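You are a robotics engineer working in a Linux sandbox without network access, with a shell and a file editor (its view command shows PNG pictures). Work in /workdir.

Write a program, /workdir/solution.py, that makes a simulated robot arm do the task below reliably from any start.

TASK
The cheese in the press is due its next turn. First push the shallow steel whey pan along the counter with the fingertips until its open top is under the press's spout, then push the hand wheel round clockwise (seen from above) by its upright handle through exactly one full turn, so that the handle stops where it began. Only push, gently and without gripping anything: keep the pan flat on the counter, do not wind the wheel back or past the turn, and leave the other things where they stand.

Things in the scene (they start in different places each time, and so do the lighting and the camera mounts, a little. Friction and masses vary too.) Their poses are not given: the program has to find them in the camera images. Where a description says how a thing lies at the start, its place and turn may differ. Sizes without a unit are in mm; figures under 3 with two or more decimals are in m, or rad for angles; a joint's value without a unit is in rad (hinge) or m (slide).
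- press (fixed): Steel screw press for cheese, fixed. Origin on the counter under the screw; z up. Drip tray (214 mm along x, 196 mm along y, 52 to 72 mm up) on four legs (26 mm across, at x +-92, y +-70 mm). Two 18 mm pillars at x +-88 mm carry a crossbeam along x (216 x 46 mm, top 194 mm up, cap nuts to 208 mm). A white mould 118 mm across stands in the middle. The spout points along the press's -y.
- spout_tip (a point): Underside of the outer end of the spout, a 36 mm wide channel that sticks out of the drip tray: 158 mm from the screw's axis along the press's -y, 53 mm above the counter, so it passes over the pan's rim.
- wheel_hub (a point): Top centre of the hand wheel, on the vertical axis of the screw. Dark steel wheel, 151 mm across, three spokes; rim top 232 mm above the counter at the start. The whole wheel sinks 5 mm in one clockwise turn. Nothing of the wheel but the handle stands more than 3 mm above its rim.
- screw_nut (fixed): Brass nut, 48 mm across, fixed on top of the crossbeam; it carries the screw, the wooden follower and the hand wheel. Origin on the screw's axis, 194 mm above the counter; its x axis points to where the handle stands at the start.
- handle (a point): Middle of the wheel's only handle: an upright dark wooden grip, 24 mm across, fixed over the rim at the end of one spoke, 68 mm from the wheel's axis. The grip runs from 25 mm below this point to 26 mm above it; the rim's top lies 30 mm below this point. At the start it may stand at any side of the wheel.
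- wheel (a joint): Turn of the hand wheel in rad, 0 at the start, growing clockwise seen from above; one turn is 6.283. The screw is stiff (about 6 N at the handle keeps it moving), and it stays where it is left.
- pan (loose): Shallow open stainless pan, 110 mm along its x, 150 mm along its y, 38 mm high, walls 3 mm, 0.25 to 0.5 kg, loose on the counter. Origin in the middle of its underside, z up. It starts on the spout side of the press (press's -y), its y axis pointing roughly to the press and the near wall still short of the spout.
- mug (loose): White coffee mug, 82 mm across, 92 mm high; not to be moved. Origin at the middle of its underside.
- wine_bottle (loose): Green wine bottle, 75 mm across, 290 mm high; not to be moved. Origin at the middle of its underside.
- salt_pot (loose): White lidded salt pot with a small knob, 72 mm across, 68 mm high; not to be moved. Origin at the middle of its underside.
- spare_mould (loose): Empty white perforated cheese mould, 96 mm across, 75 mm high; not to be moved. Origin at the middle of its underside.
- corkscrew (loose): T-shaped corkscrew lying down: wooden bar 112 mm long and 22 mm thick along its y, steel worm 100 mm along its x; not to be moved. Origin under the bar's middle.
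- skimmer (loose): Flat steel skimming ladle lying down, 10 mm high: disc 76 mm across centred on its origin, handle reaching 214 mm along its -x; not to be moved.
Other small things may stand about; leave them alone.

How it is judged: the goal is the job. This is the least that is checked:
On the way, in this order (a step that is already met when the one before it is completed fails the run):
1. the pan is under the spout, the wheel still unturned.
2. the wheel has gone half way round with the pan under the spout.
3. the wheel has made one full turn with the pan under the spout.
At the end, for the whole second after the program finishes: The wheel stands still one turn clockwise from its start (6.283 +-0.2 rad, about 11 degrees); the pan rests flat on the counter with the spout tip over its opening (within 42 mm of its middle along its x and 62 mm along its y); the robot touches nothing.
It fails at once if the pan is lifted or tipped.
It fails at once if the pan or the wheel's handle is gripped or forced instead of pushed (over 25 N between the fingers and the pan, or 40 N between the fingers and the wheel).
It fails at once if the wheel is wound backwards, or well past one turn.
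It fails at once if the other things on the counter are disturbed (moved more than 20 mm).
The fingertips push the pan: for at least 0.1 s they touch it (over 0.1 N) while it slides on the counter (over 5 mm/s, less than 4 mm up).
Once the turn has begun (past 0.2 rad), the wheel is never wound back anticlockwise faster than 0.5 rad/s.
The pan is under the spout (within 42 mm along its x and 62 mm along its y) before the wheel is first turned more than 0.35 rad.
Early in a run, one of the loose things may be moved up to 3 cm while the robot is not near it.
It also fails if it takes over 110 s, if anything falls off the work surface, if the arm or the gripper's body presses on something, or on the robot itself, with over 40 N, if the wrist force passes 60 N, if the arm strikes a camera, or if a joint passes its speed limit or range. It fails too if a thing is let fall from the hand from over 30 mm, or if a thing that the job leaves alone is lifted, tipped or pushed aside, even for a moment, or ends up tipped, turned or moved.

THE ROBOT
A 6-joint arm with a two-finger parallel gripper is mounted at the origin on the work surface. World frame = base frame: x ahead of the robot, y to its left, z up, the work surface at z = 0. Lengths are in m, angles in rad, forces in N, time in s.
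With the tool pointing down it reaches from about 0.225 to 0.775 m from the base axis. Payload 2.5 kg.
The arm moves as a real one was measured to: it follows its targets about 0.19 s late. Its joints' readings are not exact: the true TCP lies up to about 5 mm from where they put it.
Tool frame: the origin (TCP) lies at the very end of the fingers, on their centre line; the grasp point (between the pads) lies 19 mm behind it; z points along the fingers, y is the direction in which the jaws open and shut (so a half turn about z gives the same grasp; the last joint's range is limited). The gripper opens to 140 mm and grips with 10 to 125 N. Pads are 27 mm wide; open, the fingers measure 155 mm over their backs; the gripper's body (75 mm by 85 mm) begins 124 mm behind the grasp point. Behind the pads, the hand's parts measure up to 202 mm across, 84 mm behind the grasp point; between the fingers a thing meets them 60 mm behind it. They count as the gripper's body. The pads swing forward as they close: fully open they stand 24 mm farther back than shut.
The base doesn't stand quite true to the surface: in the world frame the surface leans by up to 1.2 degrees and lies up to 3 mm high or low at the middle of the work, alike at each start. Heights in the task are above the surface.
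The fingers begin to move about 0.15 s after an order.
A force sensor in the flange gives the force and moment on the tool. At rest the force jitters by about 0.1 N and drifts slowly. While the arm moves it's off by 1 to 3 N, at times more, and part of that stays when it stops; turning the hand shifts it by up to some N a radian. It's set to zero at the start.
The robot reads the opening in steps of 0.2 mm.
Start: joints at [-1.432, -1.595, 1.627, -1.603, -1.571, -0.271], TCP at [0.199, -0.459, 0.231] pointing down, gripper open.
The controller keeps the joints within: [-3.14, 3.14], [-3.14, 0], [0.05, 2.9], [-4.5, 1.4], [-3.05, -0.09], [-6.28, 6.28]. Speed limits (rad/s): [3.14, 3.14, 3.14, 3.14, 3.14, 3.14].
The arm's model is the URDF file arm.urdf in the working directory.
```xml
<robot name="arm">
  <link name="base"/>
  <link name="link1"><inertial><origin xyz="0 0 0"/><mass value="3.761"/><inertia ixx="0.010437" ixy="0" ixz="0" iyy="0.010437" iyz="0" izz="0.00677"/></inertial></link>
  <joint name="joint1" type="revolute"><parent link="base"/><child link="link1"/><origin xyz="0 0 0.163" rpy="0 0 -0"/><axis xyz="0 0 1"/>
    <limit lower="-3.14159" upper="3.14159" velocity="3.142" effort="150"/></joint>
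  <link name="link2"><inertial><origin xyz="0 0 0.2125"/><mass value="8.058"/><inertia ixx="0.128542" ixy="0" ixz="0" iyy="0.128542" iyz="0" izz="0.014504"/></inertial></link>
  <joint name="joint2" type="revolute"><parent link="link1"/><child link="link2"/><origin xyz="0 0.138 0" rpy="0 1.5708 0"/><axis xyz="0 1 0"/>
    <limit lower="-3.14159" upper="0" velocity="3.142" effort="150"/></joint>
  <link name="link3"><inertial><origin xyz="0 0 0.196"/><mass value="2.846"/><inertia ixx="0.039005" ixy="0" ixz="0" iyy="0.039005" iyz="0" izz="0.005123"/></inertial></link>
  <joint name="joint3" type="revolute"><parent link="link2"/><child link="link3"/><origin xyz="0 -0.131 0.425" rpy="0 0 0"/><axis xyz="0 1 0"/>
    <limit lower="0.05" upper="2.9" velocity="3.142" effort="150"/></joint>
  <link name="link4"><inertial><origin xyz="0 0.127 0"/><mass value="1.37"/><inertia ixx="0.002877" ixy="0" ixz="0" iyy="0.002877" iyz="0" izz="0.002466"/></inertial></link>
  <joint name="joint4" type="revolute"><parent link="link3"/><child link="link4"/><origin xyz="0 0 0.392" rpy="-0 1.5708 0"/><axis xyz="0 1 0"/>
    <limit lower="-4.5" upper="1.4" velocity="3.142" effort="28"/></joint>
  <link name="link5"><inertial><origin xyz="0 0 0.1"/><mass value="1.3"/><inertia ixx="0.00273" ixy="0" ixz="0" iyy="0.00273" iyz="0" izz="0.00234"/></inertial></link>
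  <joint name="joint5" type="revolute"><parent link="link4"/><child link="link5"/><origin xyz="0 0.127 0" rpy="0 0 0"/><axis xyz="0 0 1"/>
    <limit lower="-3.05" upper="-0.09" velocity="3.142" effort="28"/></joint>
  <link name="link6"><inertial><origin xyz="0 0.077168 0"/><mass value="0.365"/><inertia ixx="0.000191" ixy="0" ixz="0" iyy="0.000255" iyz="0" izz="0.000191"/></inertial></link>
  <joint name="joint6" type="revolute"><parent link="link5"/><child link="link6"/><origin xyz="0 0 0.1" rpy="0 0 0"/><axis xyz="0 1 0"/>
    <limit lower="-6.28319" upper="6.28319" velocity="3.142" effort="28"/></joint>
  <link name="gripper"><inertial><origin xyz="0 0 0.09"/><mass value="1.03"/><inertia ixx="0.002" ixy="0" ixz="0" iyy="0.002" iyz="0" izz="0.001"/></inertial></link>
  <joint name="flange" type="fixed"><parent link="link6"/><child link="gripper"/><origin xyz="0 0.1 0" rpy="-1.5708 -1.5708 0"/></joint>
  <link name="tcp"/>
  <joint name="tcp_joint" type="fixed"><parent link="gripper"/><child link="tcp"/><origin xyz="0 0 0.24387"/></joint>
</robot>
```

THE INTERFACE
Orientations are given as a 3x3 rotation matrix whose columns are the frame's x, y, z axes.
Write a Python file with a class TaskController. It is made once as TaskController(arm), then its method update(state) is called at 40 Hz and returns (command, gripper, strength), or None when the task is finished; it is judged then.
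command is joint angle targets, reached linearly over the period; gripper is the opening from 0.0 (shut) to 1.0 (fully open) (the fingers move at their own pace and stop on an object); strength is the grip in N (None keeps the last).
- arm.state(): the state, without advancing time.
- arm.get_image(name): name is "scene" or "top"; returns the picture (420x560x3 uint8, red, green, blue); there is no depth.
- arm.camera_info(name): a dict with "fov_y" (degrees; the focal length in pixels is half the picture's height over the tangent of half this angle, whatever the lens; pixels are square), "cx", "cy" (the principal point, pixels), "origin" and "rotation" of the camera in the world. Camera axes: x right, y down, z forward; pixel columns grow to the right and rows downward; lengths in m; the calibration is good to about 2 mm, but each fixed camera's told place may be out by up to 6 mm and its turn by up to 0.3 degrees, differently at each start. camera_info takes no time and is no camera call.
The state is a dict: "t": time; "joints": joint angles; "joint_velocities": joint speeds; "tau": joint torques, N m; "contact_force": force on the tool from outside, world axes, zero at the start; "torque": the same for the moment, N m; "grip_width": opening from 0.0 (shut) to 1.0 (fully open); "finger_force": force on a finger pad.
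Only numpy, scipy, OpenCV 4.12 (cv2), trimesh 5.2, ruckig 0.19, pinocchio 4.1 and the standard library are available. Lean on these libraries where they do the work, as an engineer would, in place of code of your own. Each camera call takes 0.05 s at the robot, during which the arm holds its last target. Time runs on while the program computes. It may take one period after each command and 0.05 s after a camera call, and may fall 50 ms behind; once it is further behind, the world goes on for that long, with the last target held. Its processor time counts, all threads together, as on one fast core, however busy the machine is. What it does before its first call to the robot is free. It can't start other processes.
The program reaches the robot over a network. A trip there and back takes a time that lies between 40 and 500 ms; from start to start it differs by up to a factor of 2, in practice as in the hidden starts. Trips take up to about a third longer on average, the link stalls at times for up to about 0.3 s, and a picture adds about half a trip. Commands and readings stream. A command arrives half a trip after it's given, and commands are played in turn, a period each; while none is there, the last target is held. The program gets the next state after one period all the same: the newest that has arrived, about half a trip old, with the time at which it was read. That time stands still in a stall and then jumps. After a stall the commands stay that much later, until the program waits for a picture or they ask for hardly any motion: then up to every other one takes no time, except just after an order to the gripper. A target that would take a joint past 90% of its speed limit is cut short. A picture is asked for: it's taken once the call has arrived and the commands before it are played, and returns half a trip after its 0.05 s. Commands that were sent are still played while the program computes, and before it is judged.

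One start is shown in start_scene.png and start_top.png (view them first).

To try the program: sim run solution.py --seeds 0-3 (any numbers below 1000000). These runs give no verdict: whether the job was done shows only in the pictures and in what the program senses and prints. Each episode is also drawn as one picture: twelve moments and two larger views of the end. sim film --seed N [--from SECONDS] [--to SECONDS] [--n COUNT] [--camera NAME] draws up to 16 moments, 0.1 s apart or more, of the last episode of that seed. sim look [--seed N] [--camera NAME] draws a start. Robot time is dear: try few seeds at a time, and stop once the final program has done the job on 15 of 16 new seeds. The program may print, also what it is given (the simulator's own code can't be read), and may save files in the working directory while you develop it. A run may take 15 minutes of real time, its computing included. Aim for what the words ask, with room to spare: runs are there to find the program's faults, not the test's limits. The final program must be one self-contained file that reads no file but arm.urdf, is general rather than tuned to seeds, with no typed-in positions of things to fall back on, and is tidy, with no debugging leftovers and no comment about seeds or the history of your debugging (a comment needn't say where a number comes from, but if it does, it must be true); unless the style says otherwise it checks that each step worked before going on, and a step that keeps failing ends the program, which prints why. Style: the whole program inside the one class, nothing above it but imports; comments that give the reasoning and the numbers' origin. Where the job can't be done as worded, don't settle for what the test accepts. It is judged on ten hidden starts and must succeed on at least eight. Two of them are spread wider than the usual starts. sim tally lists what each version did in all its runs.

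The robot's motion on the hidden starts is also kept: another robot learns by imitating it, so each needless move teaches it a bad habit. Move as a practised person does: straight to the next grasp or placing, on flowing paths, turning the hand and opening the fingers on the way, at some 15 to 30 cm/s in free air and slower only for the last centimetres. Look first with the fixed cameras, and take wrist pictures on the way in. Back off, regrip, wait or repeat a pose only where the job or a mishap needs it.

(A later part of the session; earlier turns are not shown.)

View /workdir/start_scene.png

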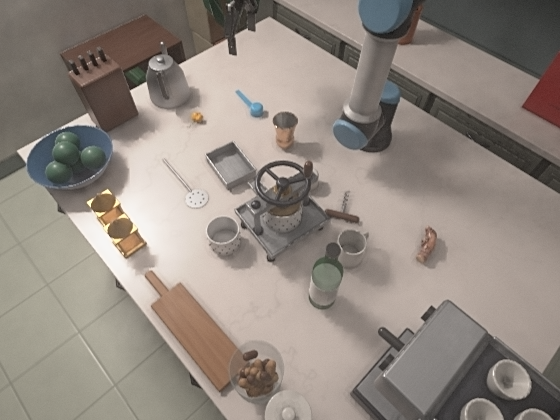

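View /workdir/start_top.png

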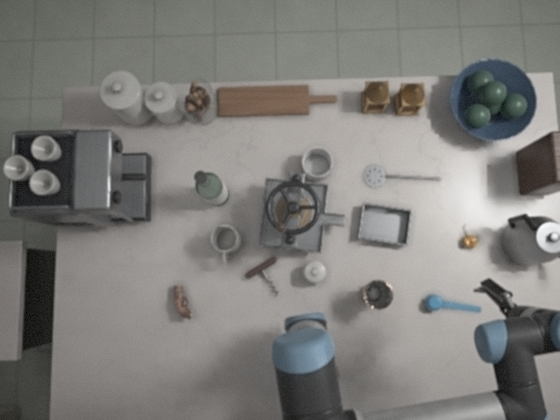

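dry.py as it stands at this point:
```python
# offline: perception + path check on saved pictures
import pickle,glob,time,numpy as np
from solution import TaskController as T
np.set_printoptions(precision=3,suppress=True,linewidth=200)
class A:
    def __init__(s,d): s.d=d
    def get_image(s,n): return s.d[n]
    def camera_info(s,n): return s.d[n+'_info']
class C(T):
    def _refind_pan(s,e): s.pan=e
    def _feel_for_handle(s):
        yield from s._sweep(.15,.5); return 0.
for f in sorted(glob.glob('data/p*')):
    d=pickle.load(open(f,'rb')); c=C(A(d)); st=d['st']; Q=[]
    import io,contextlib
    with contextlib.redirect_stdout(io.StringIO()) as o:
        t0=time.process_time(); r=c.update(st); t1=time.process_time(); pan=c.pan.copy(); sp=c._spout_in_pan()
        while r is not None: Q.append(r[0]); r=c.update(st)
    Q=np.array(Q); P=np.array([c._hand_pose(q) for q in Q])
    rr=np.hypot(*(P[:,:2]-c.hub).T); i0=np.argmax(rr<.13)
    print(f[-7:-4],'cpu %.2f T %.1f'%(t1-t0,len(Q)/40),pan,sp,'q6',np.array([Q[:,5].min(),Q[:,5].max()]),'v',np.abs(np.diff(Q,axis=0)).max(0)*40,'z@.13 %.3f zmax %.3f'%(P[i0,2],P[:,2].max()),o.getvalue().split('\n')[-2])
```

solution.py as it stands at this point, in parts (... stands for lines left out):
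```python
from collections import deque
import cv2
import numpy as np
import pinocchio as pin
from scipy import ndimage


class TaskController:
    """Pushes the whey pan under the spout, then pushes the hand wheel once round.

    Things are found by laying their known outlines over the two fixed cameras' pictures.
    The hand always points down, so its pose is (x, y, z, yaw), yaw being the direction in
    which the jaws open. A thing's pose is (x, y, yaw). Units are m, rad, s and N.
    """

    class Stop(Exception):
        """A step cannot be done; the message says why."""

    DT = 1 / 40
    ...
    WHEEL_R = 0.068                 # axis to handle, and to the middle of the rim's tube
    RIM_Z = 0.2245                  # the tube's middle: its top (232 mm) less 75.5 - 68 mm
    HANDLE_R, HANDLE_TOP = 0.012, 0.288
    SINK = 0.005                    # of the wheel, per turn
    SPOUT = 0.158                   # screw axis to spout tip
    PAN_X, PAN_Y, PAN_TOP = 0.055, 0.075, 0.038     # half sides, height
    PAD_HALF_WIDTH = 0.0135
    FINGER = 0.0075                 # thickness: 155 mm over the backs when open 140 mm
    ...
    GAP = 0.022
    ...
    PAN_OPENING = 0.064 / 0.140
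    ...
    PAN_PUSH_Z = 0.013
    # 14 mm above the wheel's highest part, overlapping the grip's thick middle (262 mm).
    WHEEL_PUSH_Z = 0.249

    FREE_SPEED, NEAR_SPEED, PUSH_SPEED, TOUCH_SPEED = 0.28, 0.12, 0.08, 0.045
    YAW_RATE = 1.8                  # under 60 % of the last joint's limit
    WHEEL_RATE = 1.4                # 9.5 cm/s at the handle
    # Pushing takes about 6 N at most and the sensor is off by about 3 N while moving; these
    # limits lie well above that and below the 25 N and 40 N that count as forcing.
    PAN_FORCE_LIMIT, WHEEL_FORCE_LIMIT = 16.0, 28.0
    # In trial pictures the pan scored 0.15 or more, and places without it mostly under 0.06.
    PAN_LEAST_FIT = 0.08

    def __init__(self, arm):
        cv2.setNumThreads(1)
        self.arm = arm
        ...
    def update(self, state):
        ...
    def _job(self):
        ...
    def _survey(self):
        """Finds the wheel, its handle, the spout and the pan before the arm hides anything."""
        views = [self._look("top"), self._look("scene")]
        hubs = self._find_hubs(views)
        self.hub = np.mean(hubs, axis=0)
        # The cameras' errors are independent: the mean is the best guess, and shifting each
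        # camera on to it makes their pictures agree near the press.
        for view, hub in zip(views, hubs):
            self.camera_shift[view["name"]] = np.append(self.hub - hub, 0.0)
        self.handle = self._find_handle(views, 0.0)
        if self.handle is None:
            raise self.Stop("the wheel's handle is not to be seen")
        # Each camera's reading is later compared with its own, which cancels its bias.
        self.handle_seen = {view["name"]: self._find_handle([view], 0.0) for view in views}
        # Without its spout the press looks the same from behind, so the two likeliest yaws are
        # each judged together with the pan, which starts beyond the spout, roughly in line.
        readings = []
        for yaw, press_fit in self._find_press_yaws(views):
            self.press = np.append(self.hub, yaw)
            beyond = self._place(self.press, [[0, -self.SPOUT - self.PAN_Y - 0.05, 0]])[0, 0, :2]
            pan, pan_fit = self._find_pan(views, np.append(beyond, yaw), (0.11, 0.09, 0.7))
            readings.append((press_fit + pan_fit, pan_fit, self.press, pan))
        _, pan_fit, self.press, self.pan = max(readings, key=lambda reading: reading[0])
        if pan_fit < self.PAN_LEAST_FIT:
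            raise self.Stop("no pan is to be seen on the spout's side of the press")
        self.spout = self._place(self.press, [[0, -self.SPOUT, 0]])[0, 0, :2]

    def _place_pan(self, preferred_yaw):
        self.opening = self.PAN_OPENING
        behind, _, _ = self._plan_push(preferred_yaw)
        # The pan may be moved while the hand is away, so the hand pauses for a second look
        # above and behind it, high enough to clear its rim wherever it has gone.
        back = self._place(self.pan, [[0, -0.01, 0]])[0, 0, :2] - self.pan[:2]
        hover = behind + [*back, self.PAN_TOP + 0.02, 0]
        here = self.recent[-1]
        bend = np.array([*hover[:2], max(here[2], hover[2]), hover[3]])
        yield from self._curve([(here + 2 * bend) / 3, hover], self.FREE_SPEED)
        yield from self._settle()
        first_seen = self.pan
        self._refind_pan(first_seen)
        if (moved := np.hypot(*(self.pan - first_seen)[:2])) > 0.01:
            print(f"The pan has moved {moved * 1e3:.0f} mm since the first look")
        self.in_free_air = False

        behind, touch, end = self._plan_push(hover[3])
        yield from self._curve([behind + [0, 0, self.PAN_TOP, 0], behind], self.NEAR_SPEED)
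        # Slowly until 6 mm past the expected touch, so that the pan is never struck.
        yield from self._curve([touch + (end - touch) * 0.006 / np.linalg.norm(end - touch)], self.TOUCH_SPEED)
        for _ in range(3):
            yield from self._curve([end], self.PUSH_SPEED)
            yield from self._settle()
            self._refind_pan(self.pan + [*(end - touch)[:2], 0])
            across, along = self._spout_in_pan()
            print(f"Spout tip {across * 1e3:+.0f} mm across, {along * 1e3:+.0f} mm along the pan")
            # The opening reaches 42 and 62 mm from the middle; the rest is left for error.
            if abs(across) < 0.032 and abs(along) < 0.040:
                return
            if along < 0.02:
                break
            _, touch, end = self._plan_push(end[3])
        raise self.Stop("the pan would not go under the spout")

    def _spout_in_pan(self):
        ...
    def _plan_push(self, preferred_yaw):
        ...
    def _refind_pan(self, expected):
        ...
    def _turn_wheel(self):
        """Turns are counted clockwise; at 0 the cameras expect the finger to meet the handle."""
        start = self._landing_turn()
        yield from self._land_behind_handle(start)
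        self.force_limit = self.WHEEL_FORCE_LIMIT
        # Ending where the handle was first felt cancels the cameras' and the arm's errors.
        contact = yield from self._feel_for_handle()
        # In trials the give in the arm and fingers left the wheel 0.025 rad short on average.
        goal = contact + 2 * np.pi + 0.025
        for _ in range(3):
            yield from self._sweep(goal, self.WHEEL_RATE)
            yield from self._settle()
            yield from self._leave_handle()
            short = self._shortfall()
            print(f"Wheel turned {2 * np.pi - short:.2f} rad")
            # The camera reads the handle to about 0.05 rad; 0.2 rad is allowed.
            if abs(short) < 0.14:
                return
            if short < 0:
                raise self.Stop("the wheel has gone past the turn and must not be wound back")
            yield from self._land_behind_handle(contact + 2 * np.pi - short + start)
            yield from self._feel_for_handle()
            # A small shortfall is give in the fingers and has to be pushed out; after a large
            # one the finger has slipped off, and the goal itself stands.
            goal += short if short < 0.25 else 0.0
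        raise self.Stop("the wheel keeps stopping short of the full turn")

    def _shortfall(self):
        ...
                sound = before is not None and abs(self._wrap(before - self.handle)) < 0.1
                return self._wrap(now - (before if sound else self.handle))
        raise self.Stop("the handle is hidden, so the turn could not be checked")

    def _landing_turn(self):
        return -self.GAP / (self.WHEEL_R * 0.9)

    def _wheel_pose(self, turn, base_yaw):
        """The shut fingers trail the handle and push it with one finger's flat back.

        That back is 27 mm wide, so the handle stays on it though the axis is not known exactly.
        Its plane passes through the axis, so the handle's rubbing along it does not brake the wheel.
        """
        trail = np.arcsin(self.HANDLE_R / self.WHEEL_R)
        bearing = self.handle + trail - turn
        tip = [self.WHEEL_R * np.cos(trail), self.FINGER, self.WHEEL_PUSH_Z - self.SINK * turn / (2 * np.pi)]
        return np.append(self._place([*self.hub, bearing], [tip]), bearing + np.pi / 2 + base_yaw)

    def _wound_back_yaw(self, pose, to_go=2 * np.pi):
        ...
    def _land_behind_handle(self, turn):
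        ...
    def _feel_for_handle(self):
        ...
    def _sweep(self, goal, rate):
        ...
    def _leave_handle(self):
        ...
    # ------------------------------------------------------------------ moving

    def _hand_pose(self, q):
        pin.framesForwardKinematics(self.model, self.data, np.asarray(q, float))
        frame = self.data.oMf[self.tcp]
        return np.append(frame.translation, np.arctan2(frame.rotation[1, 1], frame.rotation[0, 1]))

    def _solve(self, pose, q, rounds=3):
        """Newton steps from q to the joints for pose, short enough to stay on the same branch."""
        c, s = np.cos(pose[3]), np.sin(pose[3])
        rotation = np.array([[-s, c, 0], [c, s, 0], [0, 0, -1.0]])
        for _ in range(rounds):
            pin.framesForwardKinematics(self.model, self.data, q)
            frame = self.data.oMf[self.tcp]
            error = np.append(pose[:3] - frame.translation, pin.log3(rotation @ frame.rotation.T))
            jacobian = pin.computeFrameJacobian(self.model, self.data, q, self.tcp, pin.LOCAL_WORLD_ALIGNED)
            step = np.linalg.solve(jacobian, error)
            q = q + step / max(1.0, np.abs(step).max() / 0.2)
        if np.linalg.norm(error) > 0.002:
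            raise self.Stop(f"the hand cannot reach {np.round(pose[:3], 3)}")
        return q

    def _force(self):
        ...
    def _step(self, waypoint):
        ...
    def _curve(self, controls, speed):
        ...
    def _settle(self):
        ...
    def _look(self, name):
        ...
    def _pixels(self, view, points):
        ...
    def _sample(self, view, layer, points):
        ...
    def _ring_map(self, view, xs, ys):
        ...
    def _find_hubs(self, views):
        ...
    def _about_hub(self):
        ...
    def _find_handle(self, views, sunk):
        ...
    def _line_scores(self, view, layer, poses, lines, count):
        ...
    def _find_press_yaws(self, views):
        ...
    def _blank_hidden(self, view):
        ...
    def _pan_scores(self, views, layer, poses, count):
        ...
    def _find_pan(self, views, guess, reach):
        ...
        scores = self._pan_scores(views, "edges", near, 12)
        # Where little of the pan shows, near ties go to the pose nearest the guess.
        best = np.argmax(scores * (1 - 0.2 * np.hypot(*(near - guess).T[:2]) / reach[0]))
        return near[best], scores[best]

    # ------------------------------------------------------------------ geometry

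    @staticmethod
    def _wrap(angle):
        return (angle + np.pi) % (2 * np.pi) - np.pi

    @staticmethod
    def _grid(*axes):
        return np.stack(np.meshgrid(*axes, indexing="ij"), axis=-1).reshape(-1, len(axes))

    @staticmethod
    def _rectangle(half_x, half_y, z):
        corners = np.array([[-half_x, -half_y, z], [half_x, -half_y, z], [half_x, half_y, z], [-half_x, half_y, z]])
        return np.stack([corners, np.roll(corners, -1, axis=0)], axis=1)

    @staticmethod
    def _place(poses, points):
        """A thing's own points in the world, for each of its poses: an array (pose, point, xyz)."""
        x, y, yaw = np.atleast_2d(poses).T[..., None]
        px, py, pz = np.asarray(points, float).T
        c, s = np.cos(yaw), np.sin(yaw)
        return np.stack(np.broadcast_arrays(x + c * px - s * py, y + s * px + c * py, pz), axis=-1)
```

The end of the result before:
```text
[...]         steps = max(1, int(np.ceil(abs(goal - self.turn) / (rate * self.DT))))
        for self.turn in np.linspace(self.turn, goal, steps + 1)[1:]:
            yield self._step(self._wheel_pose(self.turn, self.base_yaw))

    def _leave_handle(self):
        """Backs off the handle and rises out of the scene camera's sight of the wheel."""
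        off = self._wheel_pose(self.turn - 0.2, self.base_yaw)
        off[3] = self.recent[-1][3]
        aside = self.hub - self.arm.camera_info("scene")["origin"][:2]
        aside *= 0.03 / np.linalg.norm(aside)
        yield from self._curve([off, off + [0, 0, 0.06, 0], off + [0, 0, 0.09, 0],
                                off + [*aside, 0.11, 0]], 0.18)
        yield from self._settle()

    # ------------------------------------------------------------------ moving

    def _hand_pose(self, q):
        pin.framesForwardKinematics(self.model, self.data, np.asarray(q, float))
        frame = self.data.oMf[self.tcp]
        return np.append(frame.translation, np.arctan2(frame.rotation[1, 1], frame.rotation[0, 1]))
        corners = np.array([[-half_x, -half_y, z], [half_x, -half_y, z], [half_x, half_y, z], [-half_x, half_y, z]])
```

```bash
cd /workdir; python - <<'E'
s=open('solution.py').read()
def rep(a,b):
    global s
    assert s.count(a)==1,a
    s=s.replace(a,b)
def between(a,b,new):
    global s
    i=s.index(a); j=s.index(b,i); s=s[:i]+new+s[j:]
between("        for _ in range(3):\n            yield from self._sweep","    def _wheel_pose",'''        for tries_left in (2, 1, 0):
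            yield from self._sweep(goal, self.WHEEL_RATE)
            yield from self._settle()
            yield from self._leave_handle()
            seen = self._find_handle([self._look("scene")], self.SINK)
            if seen is None:
                raise self.Stop("the handle is hidden, so the turn could not be checked")
            short = self._wrap(seen - self.handle_in_scene)
            print(f"Wheel turned {2 * np.pi - short:.2f} rad")
            # The camera reads the handle to about 0.05 rad; 0.2 rad is allowed.
            if abs(short) < 0.14:
                return
            if short < 0:
                raise self.Stop("the wheel has gone past the turn and must not be wound back")
            if tries_left:
                # The finger has slipped off: it meets the handle again, gently, where it was left.
                yield from self._land_behind_handle(goal - short + start)
                yield from self._sweep(goal - short + 0.1, self.TOUCH_SPEED / self.WHEEL_R)
        raise self.Stop("the wheel keeps stopping short of the full turn")

    def _landing_turn(self):
        """GAP behind the handle; this far round, the finger's back closes in at 0.9 of its speed."""
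        return -self.GAP / (self.WHEEL_R * 0.9)

''')
between("        # Each camera's reading is later","        # Without its spout",'''        # The scene camera checks the turn later, and against its own reading its bias cancels.
        alone = self._find_handle(views[1:], 0.0)
        agrees = alone is not None and abs(self._wrap(alone - self.handle)) < 0.1
        self.handle_in_scene = alone if agrees else self.handle
''')
rep('''        rotation = np.array([[-s, c, 0], [c, s, 0], [0, 0, -1.0]])
''','''        rotation = self._lean(pose) @ np.array([[-s, c, 0], [c, s, 0], [0, 0, -1.0]])
''')
rep('''    def _solve(self''','''    @staticmethod
    def _lean(pose):
        """High above a far handle the hand leans outwards, so that the elbow need not straighten.

        By the URDF the wrist lies 134 mm aside, 100 mm short of and 344 mm above the TCP, and the
        shoulder 163 mm up. Their distance is held near 0.78 m of the arm's 0.817 m; a radian of
        lean shortens it by about 0.35 m.
        """
        radius = np.hypot(*pose[:2])
        stretch = np.hypot(np.sqrt(max(radius ** 2 - 0.134 ** 2, 0.0)) - 0.1, pose[2] + 0.344 - 0.163)
        excess = 0.01 * np.logaddexp(0.0, (stretch - 0.78) / 0.01)
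        return pin.exp3(np.array([pose[1], -pose[0], 0.0]) / radius * excess / 0.35)

    def _solve(self''')
rep("The hand always points down, so","The hand points down, so")
rep('''        corners = np.array([[-half_x, -half_y, z], [half_x, -half_y, z], [half_x, half_y, z], [-half_x, half_y, z]])''','''        corners = np.array([[-1, -1, 1], [1, -1, 1], [1, 1, 1], [-1, 1, 1]]) * [half_x, half_y, z]''')
open('solution.py','w').write(s)
E
cat > wide.py <<'E'
import numpy as np,pickle,io,contextlib
from solution import TaskController as T
st=pickle.load(open('data/p000.pkl','rb'))['st']; rng=np.random.default_rng(0)
class A:
    def camera_info(s,n): return {'origin':np.array([.93,.5,1.1])}
class C(T):
    def _survey(s):
        s.hub=np.array([rng.uniform(.43,.69),rng.uniform(-.05,.25)]); s.handle=s.handle_in_scene=rng.uniform(-np.pi,np.pi); y=rng.uniform(-.75,.4); s.press=np.r_[s.hub,y]
        s.spout,p=s._place(s.press,[[0,-.158,0],[rng.uniform(-.06,.06),rng.uniform(-.33,-.24),0]])[0,:,:2]; s.pan=np.r_[p,y+rng.uniform(-.4,.4)]
    def _refind_pan(s,e): s.pan=e
    def _look(s,n): return None
    def _find_handle(s,*a): return s.handle
    def _feel_for_handle(s):
        yield from s._sweep(.4,.66); return .2
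R=[]
for i in range(300):
    c=C(A()); Q=[]
    with contextlib.redirect_stdout(io.StringIO()) as o:
        while (r:=c.update(st)) is not None: Q.append(r[0])
    if 'Stop' in o.getvalue(): print(c.hub.round(2),o.getvalue().strip().split('\n')[-1]); continue
    Q=np.array(Q); P=np.array([c._hand_pose(q) for q in Q]); rr=np.hypot(*(P[:,:2]-c.hub).T); top=P[:,2][:len(P)-60].argmax()
    R.append([*np.abs(np.diff(Q,axis=0)).max(0)*40,Q[:,2].min(),Q[:,2].max(),Q[:,5].min(),Q[:,5].max(),P[np.argmax(rr<.13),2],len(Q)/40])
np.set_printoptions(precision=2,suppress=True,linewidth=200); print(np.min(R,0),np.max(R,0),sep='\n')
E
python wide.py; python dry.py | cut -c1-30,60-200 | head -5
```

```text
[0.61 0.04] Stopped at 0.0 s: the pan would not go under the spout
[0.55 0.17] Stopped at 0.0 s: the pan would not go under the spout
[ 0.44  0.24  0.54  0.66  0.    1.54  0.59  1.63 -4.25  2.73  0.35 13.7 ]
[ 0.87  0.85  1.29  0.82  0.08  1.88  1.53  2.67 -1.08  5.92  0.36 16.35]
000 cpu 0.39 T 14.2 [ 0.499 -0q6 [-3.855  2.88 ] v [0.567 0.331 0.596 0.737 0.    1.746] z@.13 0.354 zmax 0.355 Wheel turned 6.28 rad
001 cpu 0.25 T 14.5 [ 0.563 -0 [-3.29   3.439] v [0.514 0.415 0.742 0.702 0.    1.592] z@.13 0.356 zmax 0.356 Wheel turned 6.28 rad
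002 cpu 0.26 T 14.4 [ 0.603 -0q6 [-2.367  4.777] v [0.549 0.463 0.729 0.702 0.    1.587] z@.13 0.353 zmax 0.355 Wheel turned 6.28 rad
003 cpu 0.26 T 14.0 [ 0.42  -0q6 [-1.724  5.241] v [0.619 0.377 0.753 0.796 0.    1.599] z@.13 0.354 zmax 0.356 Wheel turned 6.30 rad
004 cpu 0.25 T 13.8 [ 0.459 -0 [-2.216  5.681] v [0.547 0.314 0.671 0.737 0.    1.618] z@.13 0.354 zmax 0.355 Wheel turned 6.27 rad
```

```bash
cd /workdir; sim run solution.py --seeds 100-107
```

```text
seed 100: ran (17.72 s, 0.32 s of it while the program computed)
  peaks (forces smoothed over 0.04 s; joint_speed as a share of its limit): {'wrist_N': 17.2, 'joint_speed': 0.5}
  printed:
    Spout tip +2 mm across, +0 mm along the pan
    Wheel turned 6.28 rad
seed 101: ran (17.97 s, 0.31 s of it while the program computed)
  peaks (forces smoothed over 0.04 s; joint_speed as a share of its limit): {'wrist_N': 14.57, 'joint_speed': 0.5}
  printed:
    Spout tip -1 mm across, -5 mm along the pan
    Wheel turned 6.28 rad
seed 102: ran (18.82 s, 0.32 s of it while the program computed)
  peaks (forces smoothed over 0.04 s; joint_speed as a share of its limit): {'wrist_N': 15.18, 'joint_speed': 0.53}
  printed:
    Spout tip +2 mm across, -6 mm along the pan
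    Wheel turned 6.28 rad
seed 103: ran (18.46 s, 0.32 s of it while the program computed)
  peaks (forces smoothed over 0.04 s; joint_speed as a share of its limit): {'wrist_N': 15.71, 'joint_speed': 0.55}
  printed:
    Spout tip -1 mm across, -4 mm along the pan
    Wheel turned 6.28 rad
seed 104: ran (17.69 s, 0.33 s of it while the program computed)
  peaks (forces smoothed over 0.04 s; joint_speed as a share of its limit): {'wrist_N': 13.82, 'joint_speed': 0.5}
  printed:
    Spout tip -0 mm across, -5 mm along the pan
    Wheel turned 6.28 rad
seed 105: ran (18.01 s, 0.36 s of it while the program computed)
  peaks (forces smoothed over 0.04 s; joint_speed as a share of its limit): {'wrist_N': 14.31, 'joint_speed': 0.51}
  printed:
    Spout tip +2 mm across, -0 mm along the pan
    Wheel turned 6.32 rad
seed 106: ran (17.82 s, 0.35 s of it while the program computed)
  peaks (forces smoothed over 0.04 s; joint_speed as a share of its limit): {'wrist_N': 11.93, 'joint_speed': 0.5}
  printed:
    Spout tip +4 mm across, +2 mm along the pan
    Wheel turned 6.27 rad
seed 107: ran (17.89 s, 0.3 s of it while the program computed)
  peaks (forces smoothed over 0.04 s; joint_speed as a share of its limit): {'wrist_N': 12.52, 'joint_speed': 0.51}
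  printed:
    Spout tip +4 mm across, -5 mm along the pan
    Wheel turned 6.27 rad
seed 100 drawn, picture: /workdir/pics/film_47_100.png
seed 101 drawn, picture: /workdir/pics/film_47_101.png
seed 102 drawn, picture: /workdir/pics/film_47_102.png
seed 103 drawn, picture: /workdir/pics/film_47_103.png
seed 104 drawn, picture: /workdir/pics/film_47_104.png
seed 105 drawn, picture: /workdir/pics/film_47_105.png
seed 106 drawn, picture: /workdir/pics/film_47_106.png
seed 107 drawn, picture: /workdir/pics/film_47_107.png
8 run
```

```bash
cd /workdir; cat > cmp.py <<'E'
import cv2,sys,numpy as np
T=[]
for f in sys.argv[1:]:
    im=cv2.imread(f); a=im[0:225,0:300]; b=im[450:675,900:1200]
    cr=lambda x:cv2.resize(x[50:190,75:225],None,fx=3,fy=3,interpolation=cv2.INTER_CUBIC)
    t=np.hstack([cr(a),cr(b)]); cv2.putText(t,f[-7:-4],(5,20),0,.7,(0,0,255),2); T.append(t)
cv2.imwrite('pics/cmp.png',np.vstack([np.hstack(T[i:i+2]) for i in range(0,len(T),2)]))
E
python cmp.py pics/film_47_10*.png
```

View /workdir/pics/cmp.png

View /workdir/pics/film_47_100.png

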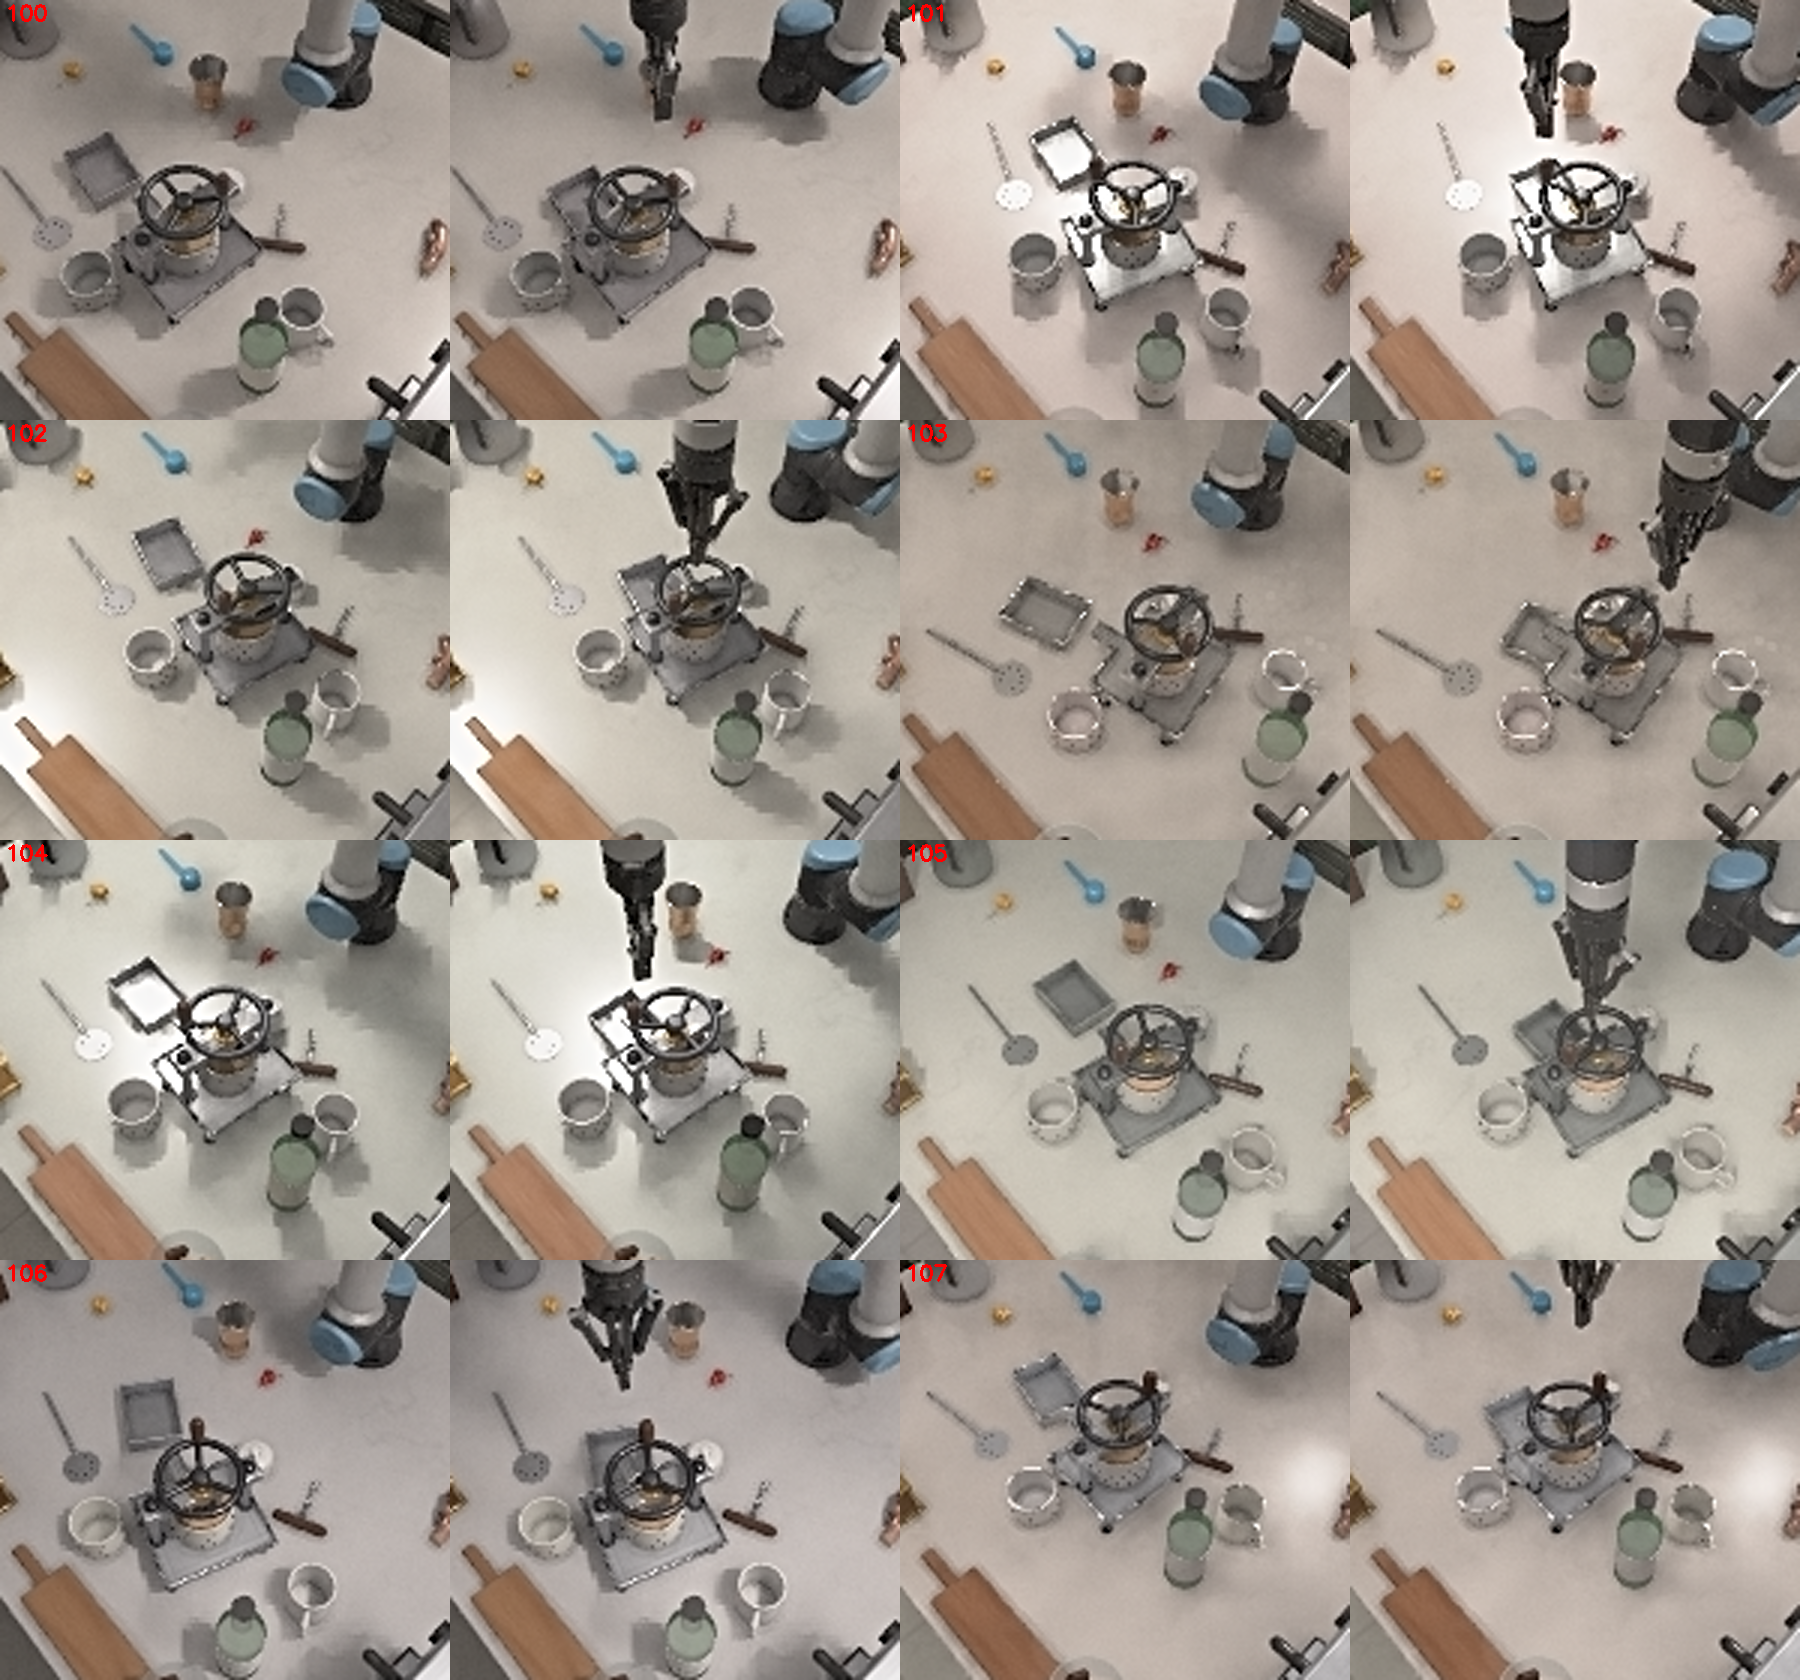

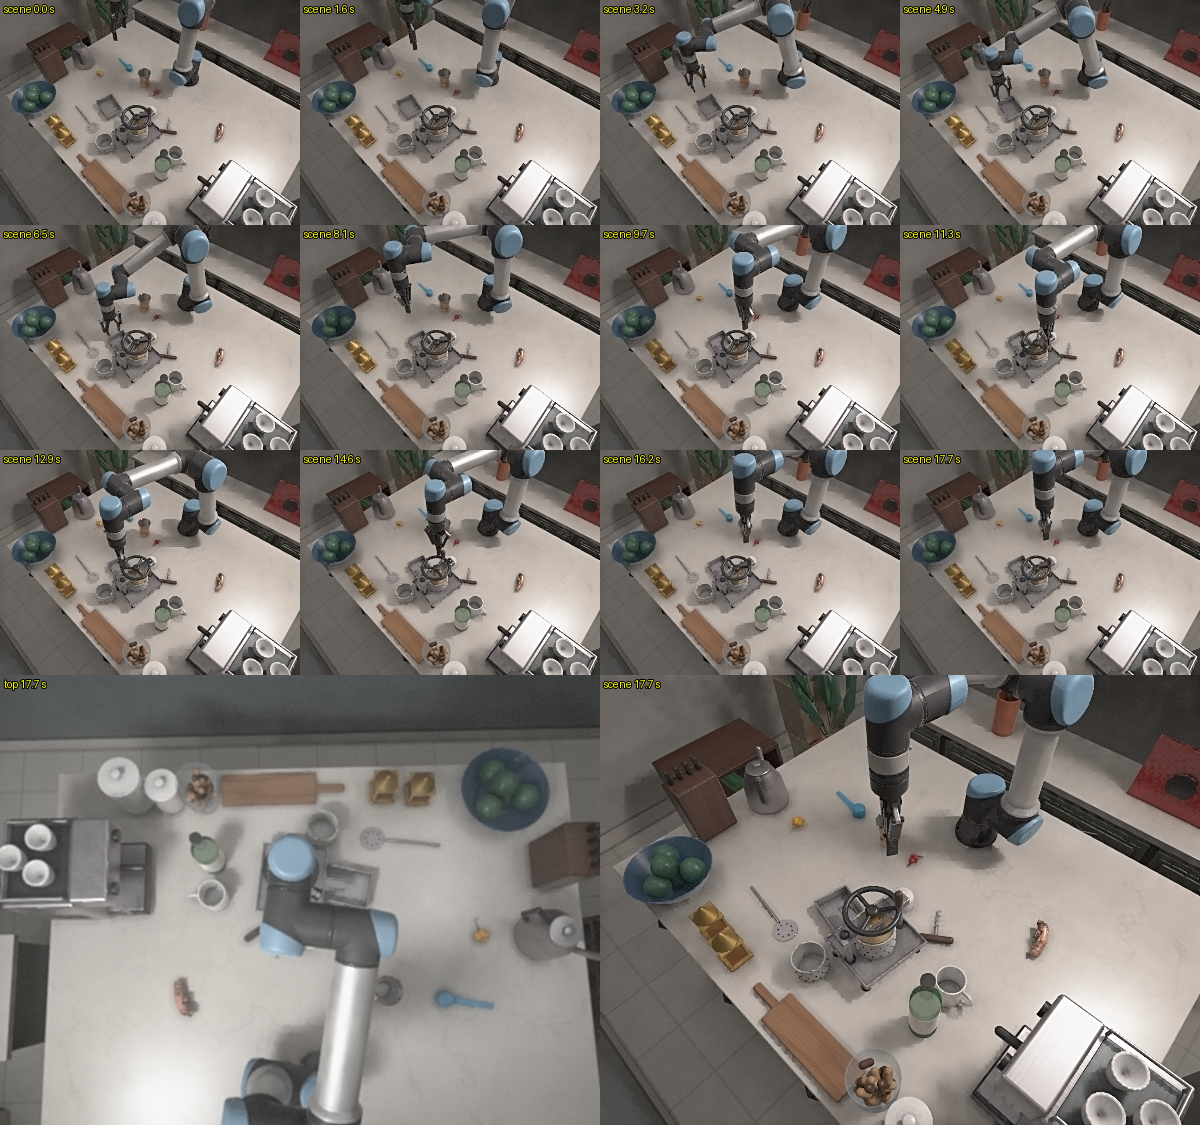

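```bash
cd /workdir; sim run solution.py --seeds 108-115 | grep -v 'drawn\|printed'; python cmp.py $(ls pics/film_*_10[89].png pics/film_*_11[0-5].png); sim tally
```

View /workdir/pics/cmp.png

```text
seed 108: ran (17.69 s, 0.31 s of it while the program computed)
  peaks (forces smoothed over 0.04 s; joint_speed as a share of its limit): {'wrist_N': 15.55, 'joint_speed': 0.5}
    Spout tip -0 mm across, +0 mm along the pan
    Wheel turned 6.30 rad
seed 109: ran (18.73 s, 0.3 s of it while the program computed)
  peaks (forces smoothed over 0.04 s; joint_speed as a share of its limit): {'wrist_N': 14.36, 'joint_speed': 0.51}
    Spout tip +10 mm across, -4 mm along the pan
    Wheel turned 6.28 rad
seed 110: ran (18.08 s, 0.37 s of it while the program computed)
  peaks (forces smoothed over 0.04 s; joint_speed as a share of its limit): {'wrist_N': 15.81, 'joint_speed': 0.51}
    Spout tip +0 mm across, -7 mm along the pan
    Wheel turned 6.28 rad
seed 111: ran (17.71 s, 0.31 s of it while the program computed)
  peaks (forces smoothed over 0.04 s; joint_speed as a share of its limit): {'wrist_N': 13.44, 'joint_speed': 0.5}
    Spout tip +5 mm across, +0 mm along the pan
    Wheel turned 6.27 rad
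seed 112: ran (17.37 s, 0.31 s of it while the program computed)
  peaks (forces smoothed over 0.04 s; joint_speed as a share of its limit): {'wrist_N': 13.31, 'joint_speed': 0.5}
    Spout tip +7 mm across, -3 mm along the pan
    Wheel turned 6.28 rad
seed 113: ran (17.02 s, 0.31 s of it while the program computed)
  peaks (forces smoothed over 0.04 s; joint_speed as a share of its limit): {'wrist_N': 13.11, 'joint_speed': 0.51}
    Spout tip +3 mm across, -1 mm along the pan
    Wheel turned 6.27 rad
seed 114: ran (17.98 s, 0.3 s of it while the program computed)
  peaks (forces smoothed over 0.04 s; joint_speed as a share of its limit): {'wrist_N': 17.31, 'joint_speed': 0.53}
    Spout tip -5 mm across, -6 mm along the pan
    Wheel turned 6.30 rad
seed 115: ran (17.28 s, 0.3 s of it while the program computed)
  peaks (forces smoothed over 0.04 s; joint_speed as a share of its limit): {'wrist_N': 12.15, 'joint_speed': 0.5}
    Spout tip -2 mm across, -1 mm along the pan
    Wheel turned 6.27 rad
8 run
version 1, probe.py: 28 runs, on seeds 0-27; peak wrist force 0 N, highest fall 0 mm, largest shift of a thing to be left alone 0 mm
version 2, probe2.py: 2 runs, on seeds 1-2; peak wrist force 61 N, highest fall 0 mm, largest shift of a thing to be left alone 0 mm
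version 3, dev.py: 2 runs, on seeds 0-1; peak wrist force 18 N, highest fall 0 mm, largest shift of a thing to be left alone 0 mm
version 4, dev.py: 6 runs, on seeds 2-7; peak wrist force 14 N, highest fall 0 mm, largest shift of a thing to be left alone 0 mm
version 5, dev_retry.py: 1 runs, on seeds 0; peak wrist force 17 N, highest fall 0 mm, largest shift of a thing to be left alone 0 mm
version 6, solution.py as it stands: 16 runs, on seeds 100-115; peak wrist force 17 N, highest fall 0 mm, largest shift of a thing to be left alone 0 mm
```

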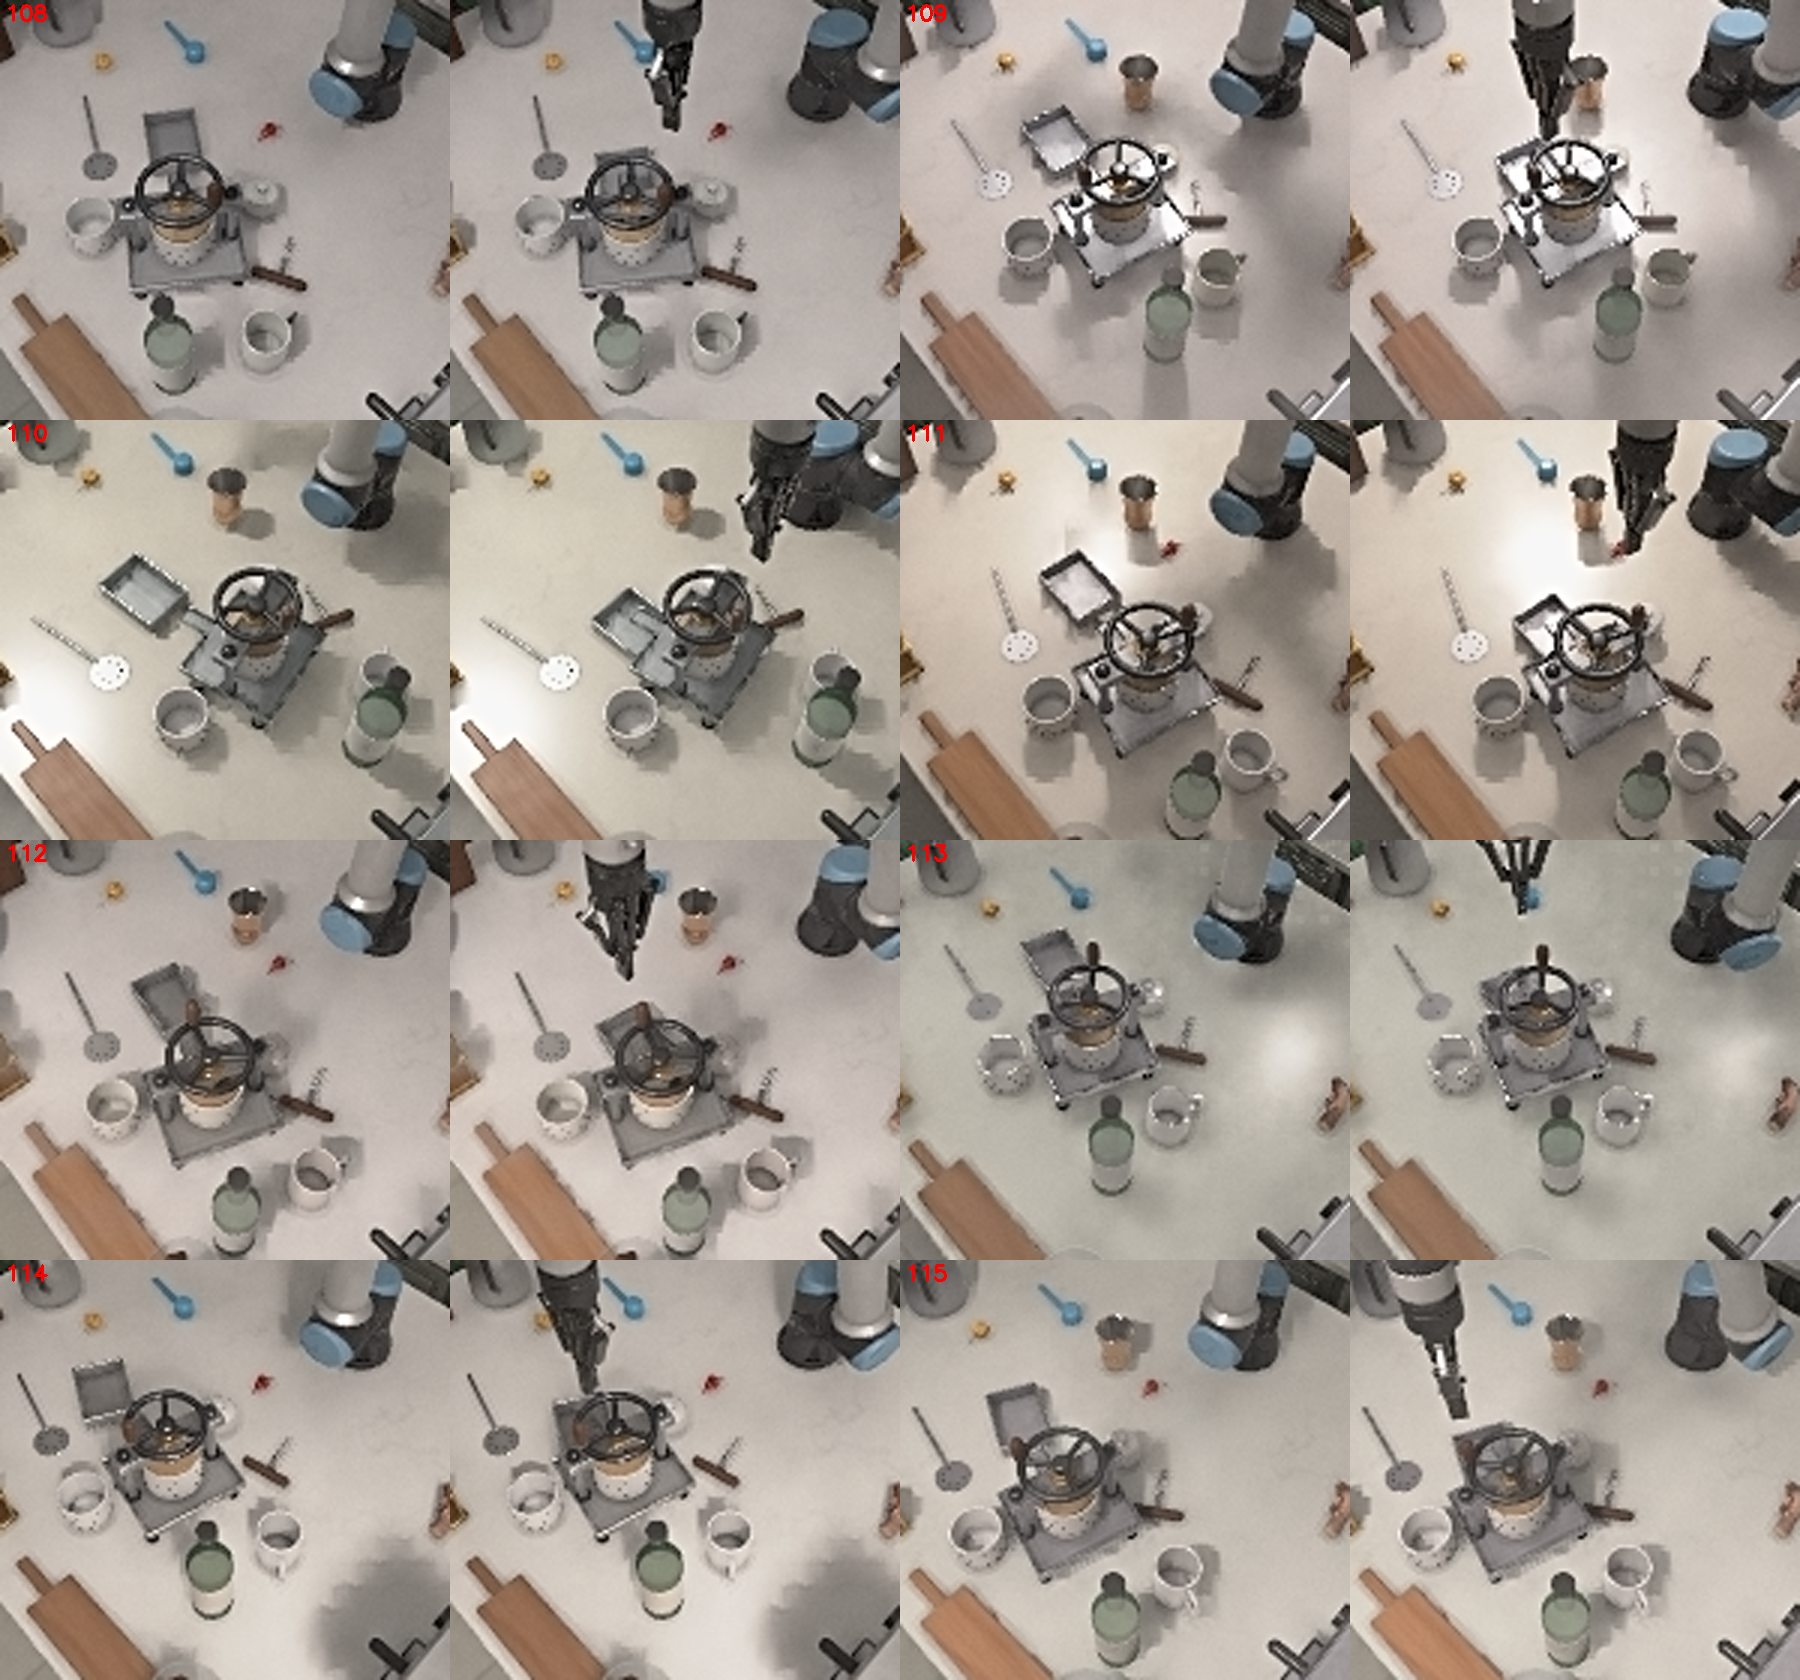

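```bash
cd /workdir; cp solution.py /tmp/tested.py; python - <<'E'
import pickle,glob,numpy as np,ast
from scipy import ndimage
from solution import TaskController as C
class A:
    def __init__(s,d): s.d=d
    def get_image(s,n): return s.d[n]
    def camera_info(s,n): return s.d[n+'_info']
R=[]
for f in glob.glob('data/p*'):
    c=C(A(pickle.load(open(f,'rb')))); xs, ys = np.arange(0.1, 0.9, 0.004), np.arange(-0.6, 0.6, 0.004)
    maps=[c._ring_map(c._look(n),xs,ys) for n in('top','scene')]; b=np.minimum(*[ndimage.maximum_filter(m, 7) for m in maps]) + 0.1 * sum(maps)
    i,j=np.unravel_index(b.argmax(),b.shape); R.append((b.max(),b[np.hypot(xs[:,None]-xs[i],ys-ys[j])>.04].max()))
R=np.array(R); print('wheel min',R[:,0].min(),'other max',R[:,1].max())
s=open('solution.py').read()
a='''    # Pushing takes about 6 N at most and the sensor is off by about 3 N while moving; these
    # limits lie well above that and below the 25 N and 40 N that count as forcing.
'''
assert a in s
s=s.replace(a,'''    # In trials the pan took up to 7 N at first touch and the wheel, with friction, under 20 N;
    # these limits lie well above that and below the 25 N and 40 N that count as forcing.
''')
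open('solution.py','w').write(s)
print('code unchanged:',ast.dump(ast.parse(s))==ast.dump(ast.parse(open('/tmp/tested.py').read())))
E
grep -n -i "trial" solution.py; mkdir -p dev; mv an.py cmp.py dev.py dev_retry.py dry.py ev*.py ims.py mkdev.py plot.py probe*.py tv.py view.py vis.py wide.py data logs dev/; rm -rf __pycache__; ls
```

```text
wheel min 0.28261197 other max 0.21358211
code unchanged: True
46:    # In trials the pan took up to 7 N at first touch and the wheel, with friction, under 20 N;
49:    # In trial pictures the pan scored 0.15 or more, and places without it mostly under 0.06.
185:        # In trials the give in the arm and fingers left the wheel 0.025 rad short on average.
329:        The offset (up to 10 N in trials) turns with the hand and was zeroed in the starting pose.
414:        # In trial pictures the wheel scored 0.27 or more, anything else under 0.2.
446:        # In trial pictures the grip scored 0.055 or more in each view.
arm.urdf
dev
pics
solution.py
start_scene.png
start_top.png
```

```bash
cd /workdir; sed -i 's/the wheel scored 0.27 or more, anything else under 0.2\./the wheel scored 0.28 or more, and always best./' solution.py; python -B -c "
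import ast,solution
print(ast.dump(ast.parse(open('solution.py').read()))==ast.dump(ast.parse(open('/tmp/tested.py').read())))"; sed -n 412,417p solution.py
```

```text
True
        # The cameras may disagree by 2 cm.
        both = np.minimum(*[ndimage.maximum_filter(m, 7) for m in maps]) + 0.1 * sum(maps)
        # In trial pictures the wheel scored 0.28 or more, and always best.
        if both.max() < 0.2:
            raise self.Stop("the hand wheel is not to be seen")
        i, j = np.unravel_index(both.argmax(), both.shape)
```

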